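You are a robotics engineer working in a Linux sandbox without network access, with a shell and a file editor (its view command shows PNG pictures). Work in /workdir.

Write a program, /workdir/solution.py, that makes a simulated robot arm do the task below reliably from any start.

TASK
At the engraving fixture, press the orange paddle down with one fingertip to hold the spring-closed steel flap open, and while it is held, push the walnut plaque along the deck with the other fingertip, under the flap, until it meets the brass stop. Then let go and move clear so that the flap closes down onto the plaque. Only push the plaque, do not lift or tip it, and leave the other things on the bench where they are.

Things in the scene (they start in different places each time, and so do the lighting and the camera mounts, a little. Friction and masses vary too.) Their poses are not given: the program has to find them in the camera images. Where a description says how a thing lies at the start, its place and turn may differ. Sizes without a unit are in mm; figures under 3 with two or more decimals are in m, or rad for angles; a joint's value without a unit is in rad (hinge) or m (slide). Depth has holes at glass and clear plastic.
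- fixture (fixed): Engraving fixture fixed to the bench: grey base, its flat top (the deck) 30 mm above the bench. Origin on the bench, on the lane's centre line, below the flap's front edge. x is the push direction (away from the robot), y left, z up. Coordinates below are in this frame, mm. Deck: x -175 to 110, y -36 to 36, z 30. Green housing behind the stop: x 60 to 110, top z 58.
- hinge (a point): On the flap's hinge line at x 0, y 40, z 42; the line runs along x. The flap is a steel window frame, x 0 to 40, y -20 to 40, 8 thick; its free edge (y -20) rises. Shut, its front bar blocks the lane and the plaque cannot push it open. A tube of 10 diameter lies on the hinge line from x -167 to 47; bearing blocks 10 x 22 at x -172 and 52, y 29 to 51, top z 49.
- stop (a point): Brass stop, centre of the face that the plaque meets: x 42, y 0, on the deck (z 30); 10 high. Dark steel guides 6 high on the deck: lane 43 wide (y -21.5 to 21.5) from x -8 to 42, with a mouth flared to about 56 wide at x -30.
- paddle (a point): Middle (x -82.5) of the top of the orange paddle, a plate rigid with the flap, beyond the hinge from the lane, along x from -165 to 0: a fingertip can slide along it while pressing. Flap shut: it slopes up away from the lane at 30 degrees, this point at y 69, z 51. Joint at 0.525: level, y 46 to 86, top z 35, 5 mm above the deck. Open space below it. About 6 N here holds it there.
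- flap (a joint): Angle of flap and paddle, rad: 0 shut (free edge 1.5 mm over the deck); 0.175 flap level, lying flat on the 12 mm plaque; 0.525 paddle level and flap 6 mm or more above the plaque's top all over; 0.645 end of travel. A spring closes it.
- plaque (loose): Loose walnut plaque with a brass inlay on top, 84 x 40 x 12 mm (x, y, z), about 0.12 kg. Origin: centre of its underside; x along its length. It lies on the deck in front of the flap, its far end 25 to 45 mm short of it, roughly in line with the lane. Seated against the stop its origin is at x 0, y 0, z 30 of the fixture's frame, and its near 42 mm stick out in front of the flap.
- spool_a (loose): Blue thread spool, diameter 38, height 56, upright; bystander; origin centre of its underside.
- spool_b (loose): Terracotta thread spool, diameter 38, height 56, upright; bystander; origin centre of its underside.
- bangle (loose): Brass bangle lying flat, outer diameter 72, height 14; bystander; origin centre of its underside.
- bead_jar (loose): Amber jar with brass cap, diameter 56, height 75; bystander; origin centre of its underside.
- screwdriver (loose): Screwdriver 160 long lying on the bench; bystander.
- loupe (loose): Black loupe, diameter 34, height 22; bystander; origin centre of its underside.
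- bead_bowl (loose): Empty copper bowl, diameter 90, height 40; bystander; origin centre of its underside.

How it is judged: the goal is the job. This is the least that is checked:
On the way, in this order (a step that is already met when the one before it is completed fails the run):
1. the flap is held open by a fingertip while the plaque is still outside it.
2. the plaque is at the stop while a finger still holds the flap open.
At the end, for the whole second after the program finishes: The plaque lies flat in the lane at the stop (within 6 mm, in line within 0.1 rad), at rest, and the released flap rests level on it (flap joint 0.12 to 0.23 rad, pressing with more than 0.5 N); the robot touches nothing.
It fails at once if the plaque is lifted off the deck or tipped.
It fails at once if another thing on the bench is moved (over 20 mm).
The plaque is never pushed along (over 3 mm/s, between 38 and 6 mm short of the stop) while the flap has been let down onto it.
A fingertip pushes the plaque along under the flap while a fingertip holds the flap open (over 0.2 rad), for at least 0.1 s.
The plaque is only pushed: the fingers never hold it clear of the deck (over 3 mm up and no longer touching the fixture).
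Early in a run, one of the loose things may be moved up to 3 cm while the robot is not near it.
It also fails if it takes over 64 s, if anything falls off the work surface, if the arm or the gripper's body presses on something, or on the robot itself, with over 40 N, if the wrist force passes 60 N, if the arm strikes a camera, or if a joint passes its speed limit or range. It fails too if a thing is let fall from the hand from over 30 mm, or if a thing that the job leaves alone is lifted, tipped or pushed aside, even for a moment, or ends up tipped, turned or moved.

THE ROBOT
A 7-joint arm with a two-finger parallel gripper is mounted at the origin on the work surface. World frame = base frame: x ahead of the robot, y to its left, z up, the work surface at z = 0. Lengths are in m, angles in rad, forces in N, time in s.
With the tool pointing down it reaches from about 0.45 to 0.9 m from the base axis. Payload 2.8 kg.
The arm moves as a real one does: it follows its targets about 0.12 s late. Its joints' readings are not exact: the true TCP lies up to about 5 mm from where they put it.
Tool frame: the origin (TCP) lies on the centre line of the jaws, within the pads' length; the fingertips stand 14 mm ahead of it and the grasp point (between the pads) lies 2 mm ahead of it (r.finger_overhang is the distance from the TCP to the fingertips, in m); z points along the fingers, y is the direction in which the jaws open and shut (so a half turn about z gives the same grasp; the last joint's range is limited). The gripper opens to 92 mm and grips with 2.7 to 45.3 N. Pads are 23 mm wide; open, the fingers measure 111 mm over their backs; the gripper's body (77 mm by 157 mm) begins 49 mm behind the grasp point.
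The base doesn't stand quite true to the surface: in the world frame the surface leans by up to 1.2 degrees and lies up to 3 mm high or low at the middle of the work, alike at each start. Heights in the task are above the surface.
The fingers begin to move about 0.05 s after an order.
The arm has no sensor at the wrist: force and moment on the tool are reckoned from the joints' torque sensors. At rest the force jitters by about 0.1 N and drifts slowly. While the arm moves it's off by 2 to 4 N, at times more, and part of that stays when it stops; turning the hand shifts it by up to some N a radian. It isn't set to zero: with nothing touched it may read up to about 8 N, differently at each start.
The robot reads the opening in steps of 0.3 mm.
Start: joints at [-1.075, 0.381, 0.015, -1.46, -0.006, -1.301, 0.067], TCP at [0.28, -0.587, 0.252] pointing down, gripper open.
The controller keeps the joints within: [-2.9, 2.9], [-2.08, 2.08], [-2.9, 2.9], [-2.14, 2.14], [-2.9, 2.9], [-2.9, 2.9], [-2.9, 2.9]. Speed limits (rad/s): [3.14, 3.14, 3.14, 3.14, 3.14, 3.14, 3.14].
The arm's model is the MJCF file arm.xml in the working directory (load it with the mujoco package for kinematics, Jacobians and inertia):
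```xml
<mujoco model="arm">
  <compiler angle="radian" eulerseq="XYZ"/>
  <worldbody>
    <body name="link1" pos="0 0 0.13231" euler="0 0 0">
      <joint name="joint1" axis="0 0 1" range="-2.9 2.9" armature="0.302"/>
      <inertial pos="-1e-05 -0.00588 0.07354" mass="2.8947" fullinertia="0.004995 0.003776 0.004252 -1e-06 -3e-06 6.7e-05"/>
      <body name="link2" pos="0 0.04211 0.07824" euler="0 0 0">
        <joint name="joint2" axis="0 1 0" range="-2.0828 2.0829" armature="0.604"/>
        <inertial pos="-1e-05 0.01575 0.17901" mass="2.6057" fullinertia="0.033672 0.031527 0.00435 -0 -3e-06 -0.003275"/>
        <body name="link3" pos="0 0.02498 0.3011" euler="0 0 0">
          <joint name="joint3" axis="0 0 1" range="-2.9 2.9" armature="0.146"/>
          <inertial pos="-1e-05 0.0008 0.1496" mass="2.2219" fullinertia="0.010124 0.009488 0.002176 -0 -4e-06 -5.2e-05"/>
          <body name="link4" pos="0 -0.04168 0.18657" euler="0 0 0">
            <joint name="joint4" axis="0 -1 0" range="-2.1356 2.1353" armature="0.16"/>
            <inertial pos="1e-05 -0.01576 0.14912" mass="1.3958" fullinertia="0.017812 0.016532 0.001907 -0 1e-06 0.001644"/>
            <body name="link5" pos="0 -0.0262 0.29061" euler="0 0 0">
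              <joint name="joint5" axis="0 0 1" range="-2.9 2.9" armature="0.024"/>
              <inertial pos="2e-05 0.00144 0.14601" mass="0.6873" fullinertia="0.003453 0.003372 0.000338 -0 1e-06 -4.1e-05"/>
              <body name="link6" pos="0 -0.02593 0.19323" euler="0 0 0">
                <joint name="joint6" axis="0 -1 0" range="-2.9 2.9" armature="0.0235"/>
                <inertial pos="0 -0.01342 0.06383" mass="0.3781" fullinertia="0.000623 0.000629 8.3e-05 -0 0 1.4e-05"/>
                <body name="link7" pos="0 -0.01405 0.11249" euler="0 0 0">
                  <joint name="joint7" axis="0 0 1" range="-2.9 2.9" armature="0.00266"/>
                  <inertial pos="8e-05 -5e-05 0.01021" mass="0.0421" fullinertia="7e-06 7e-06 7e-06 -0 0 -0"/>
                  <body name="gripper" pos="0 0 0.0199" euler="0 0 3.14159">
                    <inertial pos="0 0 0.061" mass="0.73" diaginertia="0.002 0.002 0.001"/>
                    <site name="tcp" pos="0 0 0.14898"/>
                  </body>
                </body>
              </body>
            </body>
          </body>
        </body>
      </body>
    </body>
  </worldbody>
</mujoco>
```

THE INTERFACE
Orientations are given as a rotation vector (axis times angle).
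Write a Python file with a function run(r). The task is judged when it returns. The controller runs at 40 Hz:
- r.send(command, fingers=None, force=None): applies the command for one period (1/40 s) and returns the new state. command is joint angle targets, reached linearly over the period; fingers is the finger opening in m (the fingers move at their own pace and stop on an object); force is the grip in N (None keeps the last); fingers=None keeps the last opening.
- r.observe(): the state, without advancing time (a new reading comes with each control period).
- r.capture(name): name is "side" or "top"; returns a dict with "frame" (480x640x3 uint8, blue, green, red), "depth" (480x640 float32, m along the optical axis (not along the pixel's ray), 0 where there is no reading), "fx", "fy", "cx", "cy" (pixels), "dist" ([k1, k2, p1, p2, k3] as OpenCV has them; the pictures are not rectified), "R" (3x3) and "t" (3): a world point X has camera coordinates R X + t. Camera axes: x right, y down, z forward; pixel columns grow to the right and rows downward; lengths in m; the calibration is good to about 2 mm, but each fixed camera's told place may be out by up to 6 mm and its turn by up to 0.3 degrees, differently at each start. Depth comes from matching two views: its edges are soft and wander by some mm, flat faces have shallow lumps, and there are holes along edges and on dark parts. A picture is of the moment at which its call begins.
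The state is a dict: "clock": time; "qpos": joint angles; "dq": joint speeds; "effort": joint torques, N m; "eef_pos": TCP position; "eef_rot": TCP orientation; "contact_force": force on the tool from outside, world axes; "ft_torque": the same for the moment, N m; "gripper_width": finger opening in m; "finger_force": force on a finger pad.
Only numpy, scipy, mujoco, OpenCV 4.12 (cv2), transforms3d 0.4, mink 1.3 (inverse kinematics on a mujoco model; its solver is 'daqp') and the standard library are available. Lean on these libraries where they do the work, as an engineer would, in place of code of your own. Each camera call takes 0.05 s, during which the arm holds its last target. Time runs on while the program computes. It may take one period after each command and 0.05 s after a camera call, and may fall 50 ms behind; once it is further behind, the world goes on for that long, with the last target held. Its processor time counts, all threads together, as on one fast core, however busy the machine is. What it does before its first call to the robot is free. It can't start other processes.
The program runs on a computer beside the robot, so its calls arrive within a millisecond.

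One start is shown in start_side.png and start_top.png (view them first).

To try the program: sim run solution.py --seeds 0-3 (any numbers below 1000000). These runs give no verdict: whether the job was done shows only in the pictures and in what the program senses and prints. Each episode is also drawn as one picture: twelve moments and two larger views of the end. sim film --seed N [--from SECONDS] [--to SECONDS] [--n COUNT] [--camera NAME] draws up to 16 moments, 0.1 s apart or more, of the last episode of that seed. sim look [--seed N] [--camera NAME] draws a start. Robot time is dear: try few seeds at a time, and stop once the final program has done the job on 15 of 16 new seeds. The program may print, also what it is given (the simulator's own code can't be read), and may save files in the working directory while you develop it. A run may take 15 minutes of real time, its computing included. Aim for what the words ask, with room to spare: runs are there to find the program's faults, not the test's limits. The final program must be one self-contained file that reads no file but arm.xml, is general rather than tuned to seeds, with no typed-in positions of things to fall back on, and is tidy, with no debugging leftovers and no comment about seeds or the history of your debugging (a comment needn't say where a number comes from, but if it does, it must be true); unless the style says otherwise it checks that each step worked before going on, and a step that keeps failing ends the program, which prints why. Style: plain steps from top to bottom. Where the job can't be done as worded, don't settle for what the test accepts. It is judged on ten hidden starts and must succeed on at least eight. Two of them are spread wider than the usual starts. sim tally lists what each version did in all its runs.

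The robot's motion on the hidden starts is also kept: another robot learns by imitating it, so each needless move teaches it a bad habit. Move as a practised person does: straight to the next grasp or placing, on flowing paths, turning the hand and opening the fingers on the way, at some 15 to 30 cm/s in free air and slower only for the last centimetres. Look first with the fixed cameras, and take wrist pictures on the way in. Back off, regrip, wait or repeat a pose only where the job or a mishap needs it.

View /workdir/start_side.png

View /workdir/start_top.png

```bash
cd /workdir; ls -la; cat arm.xml | head -50; sim --help; nproc
```

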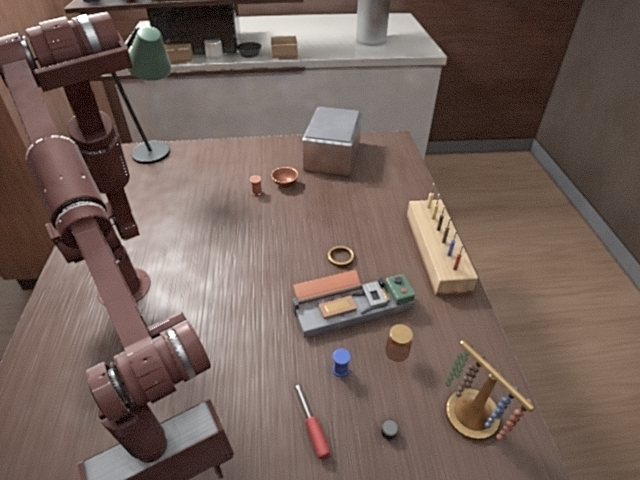

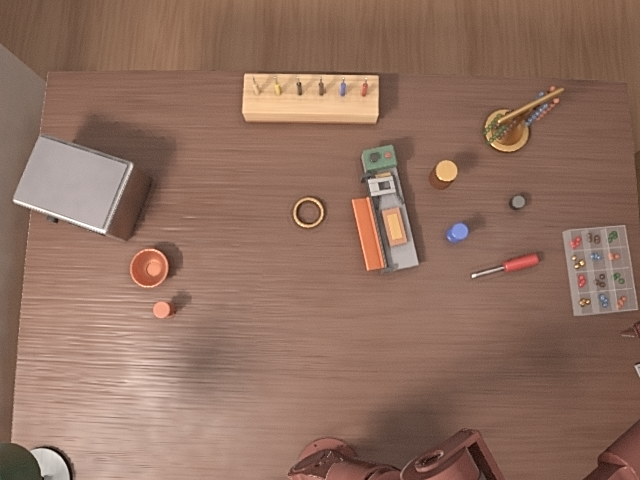

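```text
total 876
drwxr-xr-x  3 agent agent   4096 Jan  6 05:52 .
drwxr-xr-x 23 root  root    4096 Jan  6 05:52 ..
-rw-r--r--  1 agent agent   2398 Jan  1  1970 arm.xml
drwxr-xr-x  2 agent agent   4096 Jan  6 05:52 pics
-rw-r--r--  1 agent agent 467022 Jan  1  1970 start_side.png
-rw-r--r--  1 agent agent 409029 Jan  1  1970 start_top.png
<mujoco model="arm">
  <compiler angle="radian" eulerseq="XYZ"/>
  <worldbody>
    <body name="link1" pos="0 0 0.13231" euler="0 0 0">
      <joint name="joint1" axis="0 0 1" range="-2.9 2.9" armature="0.302"/>
      <inertial pos="-1e-05 -0.00588 0.07354" mass="2.8947" fullinertia="0.004995 0.003776 0.004252 -1e-06 -3e-06 6.7e-05"/>
      <body name="link2" pos="0 0.04211 0.07824" euler="0 0 0">
        <joint name="joint2" axis="0 1 0" range="-2.0828 2.0829" armature="0.604"/>
        <inertial pos="-1e-05 0.01575 0.17901" mass="2.6057" fullinertia="0.033672 0.031527 0.00435 -0 -3e-06 -0.003275"/>
        <body name="link3" pos="0 0.02498 0.3011" euler="0 0 0">
          <joint name="joint3" axis="0 0 1" range="-2.9 2.9" armature="0.146"/>
          <inertial pos="-1e-05 0.0008 0.1496" mass="2.2219" fullinertia="0.010124 0.009488 0.002176 -0 -4e-06 -5.2e-05"/>
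          <body name="link4" pos="0 -0.04168 0.18657" euler="0 0 0">
            <joint name="joint4" axis="0 -1 0" range="-2.1356 2.1353" armature="0.16"/>
            <inertial pos="1e-05 -0.01576 0.14912" mass="1.3958" fullinertia="0.017812 0.016532 0.001907 -0 1e-06 0.001644"/>
            <body name="link5" pos="0 -0.0262 0.29061" euler="0 0 0">
              <joint name="joint5" axis="0 0 1" range="-2.9 2.9" armature="0.024"/>
              <inertial pos="2e-05 0.00144 0.14601" mass="0.6873" fullinertia="0.003453 0.003372 0.000338 -0 1e-06 -4.1e-05"/>
              <body name="link6" pos="0 -0.02593 0.19323" euler="0 0 0">
                <joint name="joint6" axis="0 -1 0" range="-2.9 2.9" armature="0.0235"/>
                <inertial pos="0 -0.01342 0.06383" mass="0.3781" fullinertia="0.000623 0.000629 8.3e-05 -0 0 1.4e-05"/>
                <body name="link7" pos="0 -0.01405 0.11249" euler="0 0 0">
                  <joint name="joint7" axis="0 0 1" range="-2.9 2.9" armature="0.00266"/>
                  <inertial pos="8e-05 -5e-05 0.01021" mass="0.0421" fullinertia="7e-06 7e-06 7e-06 -0 0 -0"/>
                  <body name="gripper" pos="0 0 0.0199" euler="0 0 3.14159">
                    <inertial pos="0 0 0.061" mass="0.73" diaginertia="0.002 0.002 0.001"/>
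                    <site name="tcp" pos="0 0 0.14898"/>
                  </body>
                </body>
              </body>
            </body>
          </body>
        </body>
      </body>
    </body>
  </worldbody>
</mujoco>usage: sim [-h] {run,look,film,tally} ...

positional arguments:
  {run,look,film,tally}

options:
  -h, --help            show this help message and exit
4
```

```bash
cd /workdir; sim run --help; sim look --help; sim film --help; mkdir -p data; cat > cap.py <<'E'
import pickle, time, os, glob
def run(r):
    d={n:r.capture(n) for n in ("top","side")}
    d['top2']=r.capture('top')
    d['s']=r.observe()
    print(d['s'], r.finger_overhang, [a for a in dir(r) if not a.startswith('_')])
    for n in ("top","side"): print({k:v for k,v in d[n].items() if k not in('frame','depth')})
    import hashlib
    pickle.dump(d,open('data/c_%s.pkl'%hashlib.md5(d['top']['frame'].tobytes()).hexdigest()[:6],'wb'))
    print(hashlib.md5(d['top']['frame'].tobytes()).hexdigest()[:6])
E
sim run cap.py --seeds 0-7; ls data pics
```

```text
usage: sim run [-h] [--seeds SEEDS] [--film] program

positional arguments:
  program

options:
  -h, --help     show this help message and exit
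  --seeds SEEDS
  --film
usage: sim look [-h] [--seed SEED] [--camera CAMERA]

options:
  -h, --help       show this help message and exit
  --seed SEED
  --camera CAMERA
usage: sim film [-h] [--seed SEED] [--from START] [--to STOP] [--n N]
                [--camera CAMERA]

options:
  -h, --help       show this help message and exit
  --seed SEED
  --from START
  --to STOP
  --n N
  --camera CAMERA
seed 0: ran (1.45 s)
  peaks (forces smoothed over 0.04 s; joint_speed as a share of its limit): {'wrist_N': 0.01, 'joint_speed': 0.0}
  printed:
    {'clock': 0.15, 'qpos': array([-1.0764462 ,  0.3808965 ,  0.01763098, -1.46257254, -0.00586635,
           -1.30086315,  0.06766715]), 'dq': array([ 7.02074860e-05,  2.85002537e-04, -3.34692040e-05,  1.08845473e-04,
            5.16617745e-04,  3.74733896e-04, -2.90988291e-05]), 'effort': array([-1.44053031e+00, -2.62057242e+01, -2.35401505e+00,  1.09818093e+01,
           -1.54329579e+00, -1.39514354e-01, -1.60551586e-02]), 'eef_pos': array([ 0.27937515, -0.58584421,  0.25114622]), 'eef_rot': array([-2.65482243,  1.67586187,  0.00302628]), 'contact_force': array([ 1.96286792,  1.40913745, -2.23394409]), 'ft_torque': array([ 0.22003309, -0.23963188,  0.04509653]), 'finger_force': 0.0, 'gripper_width': 0.09161499999999999} 0.014 ['PlanningError', 'capture', 'finger_overhang', 'observe', 'send']
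    {'fx': 510.98554015635966, 'fy': 510.98554015635966, 'cx': 321.63286093235865, 'cy': 237.1552988337374, 'dist': array([-0.08353581,  0.        ,  0.        ,  0.        ,  0.        ]), 'R': array([[-7.29474755e-03, -9.99973086e-01, -7.83994767e-04],
           [-9.86281516e-01,  7.32415994e-03, -1.64909451e-01],
           [ 1.64910755e-01, -4.29733267e-04, -9.86308399e-01]]), 't': array([0.01763344, 0.53933377, 1.11566891])}
    {'fx': 439.4094061276182, 'fy': 439.4094061276182, 'cx': 318.3558023575308, 'cy': 245.29967592671866, 'dist': array([-0.07369666,  0.        ,  0.        ,  0.        ,  0.        ]), 'R': array([[ 0.99189101, -0.12694518, -0.00609433],
           [-0.0918041 , -0.68250492, -0.72509244],
           [ 0.08788758,  0.71977216, -0.68862458]]), 't': array([-0.53076569,  0.10516487,  1.12192647])}
    b08b29
seed 1: ran (1.45 s)
  peaks (forces smoothed over 0.04 s; joint_speed as a share of its limit): {'wrist_N': 0.01, 'joint_speed': 0.0}
  printed:
    {'clock': 0.15, 'qpos': array([-1.07643955,  0.3808938 ,  0.01762526, -1.46254234, -0.00586955,
           -1.30086372,  0.06765969]), 'dq': array([-4.91851904e-04,  1.36835909e-04, -8.93934691e-05, -5.92000101e-04,
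           -3.29742502e-04,  4.34608445e-05,  6.11187137e-05]), 'effort': array([ 1.23516186e+00, -2.55947417e+01, -1.90136515e-02,  9.48317000e+00,
           -5.75995305e-01, -5.48266611e-01, -8.08378204e-02]), 'eef_pos': array([ 0.27938096, -0.58585459,  0.25116235]), 'eef_rot': array([-2.65484732,  1.67586   ,  0.00298566]), 'contact_force': array([-0.43759619, -3.02805705, -0.62793278]), 'ft_torque': array([-0.02888664,  0.01590475, -0.08244656]), 'finger_force': 0.0, 'gripper_width': 0.09161499999999999} 0.014 ['PlanningError', 'capture', 'finger_overhang', 'observe', 'send']
    {'fx': 510.98554015635966, 'fy': 510.98554015635966, 'cx': 321.63286093235865, 'cy': 237.1552988337374, 'dist': array([-0.08353581,  0.        ,  0.        ,  0.        ,  0.        ]), 'R': array([[-0.02023967, -0.99977892, -0.00569785],
           [-0.98484644,  0.02091854, -0.17216242],
           [ 0.17224355,  0.00212699, -0.9850521 ]]), 't': array([0.03793337, 0.53297192, 1.13631429])}
    {'fx': 439.4094061276182, 'fy': 439.4094061276182, 'cx': 318.3558023575308, 'cy': 245.29967592671866, 'dist': array([-0.07369666,  0.        ,  0.        ,  0.        ,  0.        ]), 'R': array([[ 0.98805496, -0.15070465, -0.03217912],
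           [-0.12803413, -0.68661019, -0.71566312],
           [ 0.08575925,  0.71123453, -0.69770395]]), 't': array([-0.52280618,  0.13083237,  1.12416972])}
    9a4248
seed 2: ran (1.45 s)
  peaks (forces smoothed over 0.04 s; joint_speed as a share of its limit): {'wrist_N': 0.01, 'joint_speed': 0.0}
  printed:
    {'clock': 0.15, 'qpos': array([-1.07642711,  0.38090025,  0.01764064, -1.46257268, -0.00588645,
           -1.30088751,  0.06766508]), 'dq': array([ 0.00018067, -0.000185  ,  0.00062965, -0.00026558, -0.00023567,
            0.00067899,  0.00051114]), 'effort': array([ 2.20510170e-01, -2.62929769e+01, -9.45051896e-01,  1.09323475e+01,
           -9.97402828e-01, -2.69434597e-01, -7.47698523e-03]), 'eef_pos': array([ 0.27938377, -0.58583395,  0.25114415]), 'eef_rot': array([-2.65485254,  1.67581494,  0.00307697]), 'contact_force': array([-0.19654301,  0.17333911, -2.39430339]), 'ft_torque': array([ 0.06346007, -0.18471344, -0.02650536]), 'finger_force': 0.0, 'gripper_width': 0.09161499999999999} 0.014 ['PlanningError', 'capture', 'finger_overhang', 'observe', 'send']
    {'fx': 510.98554015635966, 'fy': 510.98554015635966, 'cx': 321.63286093235865, 'cy': 237.1552988337374, 'dist': array([-0.08353581,  0.        ,  0.        ,  0.        ,  0.        ]), 'R': array([[ 0.01227454, -0.99961359,  0.02493989],
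           [-0.98572827, -0.01628445, -0.16755474],
           [ 0.16789613, -0.0225273 , -0.98554726]]), 't': array([0.00623172, 0.54117874, 1.14410516])}
    {'fx': 439.4094061276182, 'fy': 439.4094061276182, 'cx': 318.3558023575308, 'cy': 245.29967592671866, 'dist': array([-0.07369666,  0.        ,  0.        ,  0.        ,  0.        ]), 'R': array([[ 0.98901992, -0.14776495, -0.00226043],
           [-0.10715704, -0.70652215, -0.69953114],
           [ 0.10176914,  0.69209246, -0.71459854]]), 't': array([-0.54352378,  0.10952113,  1.13070947])}
    b05a1f
seed 3: ran (1.45 s)
  peaks (forces smoothed over 0.04 s; joint_speed as a share of its limit): {'wrist_N': 0.01, 'joint_speed': 0.0}
  printed:
    {'clock': 0.15, 'qpos': array([-1.07645012,  0.38090551,  0.01763694, -1.46256068, -0.0058536 ,
           -1.30086413,  0.06765698]), 'dq': array([ 6.92677829e-05,  2.78196559e-04,  3.92682115e-04, -1.05487543e-04,
            3.75147312e-05,  5.61981752e-04, -4.04719958e-04]), 'effort': array([-7.64781272e-01, -2.30968835e+01, -1.49651156e+00,  8.81311500e+00,
           -9.23247773e-01, -3.16628167e-01,  8.81108703e-03]), 'eef_pos': array([ 0.27938153, -0.58584667,  0.25114519]), 'eef_rot': array([-2.65481926,  1.67584448,  0.00301269]), 'contact_force': array([1.10642592, 1.07689039, 2.23274593]), 'ft_torque': array([-0.02559487, -0.10482725,  0.06163177]), 'finger_force': 0.0, 'gripper_width': 0.09161499999999999} 0.014 ['PlanningError', 'capture', 'finger_overhang', 'observe', 'send']
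    {'fx': 510.98554015635966, 'fy': 510.98554015635966, 'cx': 321.63286093235865, 'cy': 237.1552988337374, 'dist': array([-0.08353581,  0.        ,  0.        ,  0.        ,  0.        ]), 'R': array([[ 0.02307464, -0.9996874 , -0.00962602],
           [-0.99007287, -0.02151526, -0.13889854],
           [ 0.13864802,  0.01273549, -0.99025983]]), 't': array([0.02832398, 0.52133882, 1.15513721])}
    {'fx': 439.4094061276182, 'fy': 439.4094061276182, 'cx': 318.3558023575308, 'cy': 245.29967592671866, 'dist': array([-0.07369666,  0.        ,  0.        ,  0.        ,  0.        ]), 'R': array([[ 0.99029057, -0.13896565, -0.0036233 ],
           [-0.09938201, -0.68950573, -0.71742948],
           [ 0.09719977,  0.71082374, -0.69662171]]), 't': array([-0.51824573,  0.11150915,  1.10315639])}
    7dea23
seed 4: ran (1.45 s)
  peaks (forces smoothed over 0.04 s; joint_speed as a share of its limit): {'wrist_N': 0.01, 'joint_speed': 0.0}
  printed:
    {'clock': 0.15, 'qpos': array([-1.07643438,  0.38090086,  0.01761985, -1.46256184, -0.00586506,
           -1.30087565,  0.0676801 ]), 'dq': array([-5.24884565e-04,  2.30348171e-04,  9.89387268e-05, -2.67825603e-04,
           -7.77381170e-05, -2.93175106e-04,  1.22711740e-04]), 'effort': array([  2.71555624, -25.06100524,   1.46544734,  10.34531229,
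             0.33995165,  -0.07384848,   0.20932618]), 'eef_pos': array([ 0.27937662, -0.58584387,  0.25114874]), 'eef_rot': array([-2.65481208,  1.6758774 ,  0.00303702]), 'contact_force': array([-4.09594254, -1.3791116 , -0.66698036]), 'ft_torque': array([-0.23684205,  0.59443983,  0.18536344]), 'finger_force': 0.0, 'gripper_width': 0.09161499999999999} 0.014 ['PlanningError', 'capture', 'finger_overhang', 'observe', 'send']
    {'fx': 510.98554015635966, 'fy': 510.98554015635966, 'cx': 321.63286093235865, 'cy': 237.1552988337374, 'dist': array([-0.08353581,  0.        ,  0.        ,  0.        ,  0.        ]), 'R': array([[ 0.01287537, -0.99974736, -0.01842403],
           [-0.98434069, -0.00943307, -0.17602393],
           [ 0.17580566,  0.02040189, -0.98421346]]), 't': array([0.03008053, 0.54080322, 1.13447128])}
    {'fx': 439.4094061276182, 'fy': 439.4094061276182, 'cx': 318.3558023575308, 'cy': 245.29967592671866, 'dist': array([-0.07369666,  0.        ,  0.        ,  0.        ,  0.        ]), 'R': array([[ 0.99661143, -0.08129706, -0.01250792],
           [-0.06560557, -0.69393021, -0.71704726],
           [ 0.04961421,  0.71543808, -0.69691232]]), 't': array([-0.50629136,  0.09043847,  1.17188462])}
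    584f25
seed 5: ran (1.45 s)
  peaks (forces smoothed over 0.04 s; joint_speed as a share of its limit): {'wrist_N': 0.01, 'joint_speed': 0.0}
  printed:
    {'clock': 0.15, 'qpos': array([-1.07643914,  0.38089267,  0.01763501, -1.4625564 , -0.0058752 ,
           -1.30086676,  0.0676707 ]), 'dq': array([ 2.00583453e-04,  6.27985195e-04, -1.88452297e-04, -2.99524448e-04,
           -3.74020008e-05, -8.60592835e-05, -2.98315108e-04]), 'effort': array([  0.97450337, -24.98175644,  -0.16616188,   9.51714001,
            -0.22778314,  -0.67621693,   0.06226292]), 'eef_pos': array([ 0.27938212, -0.5858475 ,  0.25115641]), 'eef_rot': array([-2.65484233,  1.67585676,  0.003009  ]), 'contact_force': array([-0.69353395, -1.3828325 , -0.59930391]), 'ft_torque': array([-0.51182792,  0.25642471, -0.01543546]), 'finger_force': 0.0, 'gripper_width': 0.09161499999999999} 0.014 ['PlanningError', 'capture', 'finger_overhang', 'observe', 'send']
    {'fx': 510.98554015635966, 'fy': 510.98554015635966, 'cx': 321.63286093235865, 'cy': 237.1552988337374, 'dist': array([-0.08353581,  0.        ,  0.        ,  0.        ,  0.        ]), 'R': array([[-0.01580938, -0.9997783 ,  0.0139072 ],
           [-0.98699088,  0.01337848, -0.16021868],
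           [ 0.1599971 , -0.01625923, -0.98698357]]), 't': array([0.02432095, 0.52908289, 1.13124492])}
    {'fx': 439.4094061276182, 'fy': 439.4094061276182, 'cx': 318.3558023575308, 'cy': 245.29967592671866, 'dist': array([-0.07369666,  0.        ,  0.        ,  0.        ,  0.        ]), 'R': array([[ 0.98694474, -0.15817377, -0.03035038],
           [-0.13072439, -0.67662962, -0.72462645],
           [ 0.09408093,  0.7191338 , -0.68847321]]), 't': array([-0.51266924,  0.14659164,  1.12519785])}
    7399fe
seed 6: ran (1.45 s)
  peaks (forces smoothed over 0.04 s; joint_speed as a share of its limit): {'wrist_N': 0.01, 'joint_speed': 0.0}
  printed:
    {'clock': 0.15, 'qpos': array([-1.07645062,  0.38088548,  0.01765007, -1.46256254, -0.00584724,
           -1.3008677 ,  0.06766557]), 'dq': array([-0.00059713,  0.00019293,  0.00024564, -0.00032397, -0.00027276,
            0.00163305,  0.00033066]), 'effort': array([ -0.29122825, -24.60839113,  -0.94989183,  10.6020964 ,
            -1.35805581,   0.32482392,  -0.39300598]), 'eef_pos': array([ 0.27938881, -0.58584106,  0.25115658]), 'eef_rot': array([-2.65481847,  1.67584134,  0.0029845 ]), 'contact_force': array([0.26172412, 2.58034502, 0.0855509 ]), 'ft_torque': array([ 0.39657392, -0.00620732, -0.44804836]), 'finger_force': 0.0, 'gripper_width': 0.09161499999999999} 0.014 ['PlanningError', 'capture', 'finger_overhang', 'observe', 'send']
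    {'fx': 510.98554015635966, 'fy': 510.98554015635966, 'cx': 321.63286093235865, 'cy': 237.1552988337374, 'dist': array([-0.08353581,  0.        ,  0.        ,  0.        ,  0.        ]), 'R': array([[ 0.01038922, -0.99994493, -0.00148375],
           [-0.98882029, -0.01005288, -0.14877291],
           [ 0.1487498 ,  0.0030128 , -0.98887028]]), 't': array([0.0076293 , 0.54342548, 1.13467526])}
    {'fx': 439.4094061276182, 'fy': 439.4094061276182, 'cx': 318.3558023575308, 'cy': 245.29967592671866, 'dist': array([-0.07369666,  0.        ,  0.        ,  0.        ,  0.        ]), 'R': array([[ 0.99543431, -0.09465427,  0.01229213],
           [-0.05605618, -0.68397264, -0.72735076],
           [ 0.07725433,  0.72334086, -0.68615579]]), 't': array([-0.52225117,  0.10148453,  1.13515055])}
    26edd1
seed 7: ran (1.45 s)
  peaks (forces smoothed over 0.04 s; joint_speed as a share of its limit): {'wrist_N': 0.01, 'joint_speed': 0.0}
  printed:
    {'clock': 0.15, 'qpos': array([-1.07645085,  0.38087839,  0.01761933, -1.46254982, -0.00586047,
           -1.30087273,  0.0676711 ]), 'dq': array([ 1.73064058e-04,  2.75995133e-04, -2.76355082e-06, -3.74131915e-04,
            8.86966093e-06,  2.03294804e-04, -2.46339729e-04]), 'effort': array([  0.21649314, -24.92998614,  -0.86735087,   9.19364967,
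            -0.72062413,  -0.62993886,  -0.03928398]), 'eef_pos': array([ 0.27937009, -0.58585217,  0.25116874]), 'eef_rot': array([-2.65481656,  1.67589739,  0.00298249]), 'contact_force': array([ 0.65249522, -1.66824477, -0.1404018 ]), 'ft_torque': array([-0.18417158, -0.08213879, -0.08220644]), 'finger_force': 0.0, 'gripper_width': 0.09161499999999999} 0.014 ['PlanningError', 'capture', 'finger_overhang', 'observe', 'send']
    {'fx': 510.98554015635966, 'fy': 510.98554015635966, 'cx': 321.63286093235865, 'cy': 237.1552988337374, 'dist': array([-0.08353581,  0.        ,  0.        ,  0.        ,  0.        ]), 'R': array([[ 0.02836973, -0.99948478, -0.01501118],
           [-0.98359694, -0.0252363 , -0.17860624],
           [ 0.17813539,  0.01983196, -0.98380612]]), 't': array([0.02413618, 0.53709568, 1.11582922])}
    {'fx': 439.4094061276182, 'fy': 439.4094061276182, 'cx': 318.3558023575308, 'cy': 245.29967592671866, 'dist': array([-0.07369666,  0.        ,  0.        ,  0.        ,  0.        ]), 'R': array([[ 0.98857155, -0.14688622, -0.03392234],
           [-0.1262274 , -0.68349554, -0.71895792],
           [ 0.08241924,  0.71502327, -0.69422532]]), 't': array([-0.50438423,  0.12383394,  1.14315528])}
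    1a3c06
8 run
data:
c_1a3c06.pkl
c_26edd1.pkl
c_584f25.pkl
c_7399fe.pkl
c_7dea23.pkl
c_9a4248.pkl
c_b05a1f.pkl
c_b08b29.pkl

pics:
```

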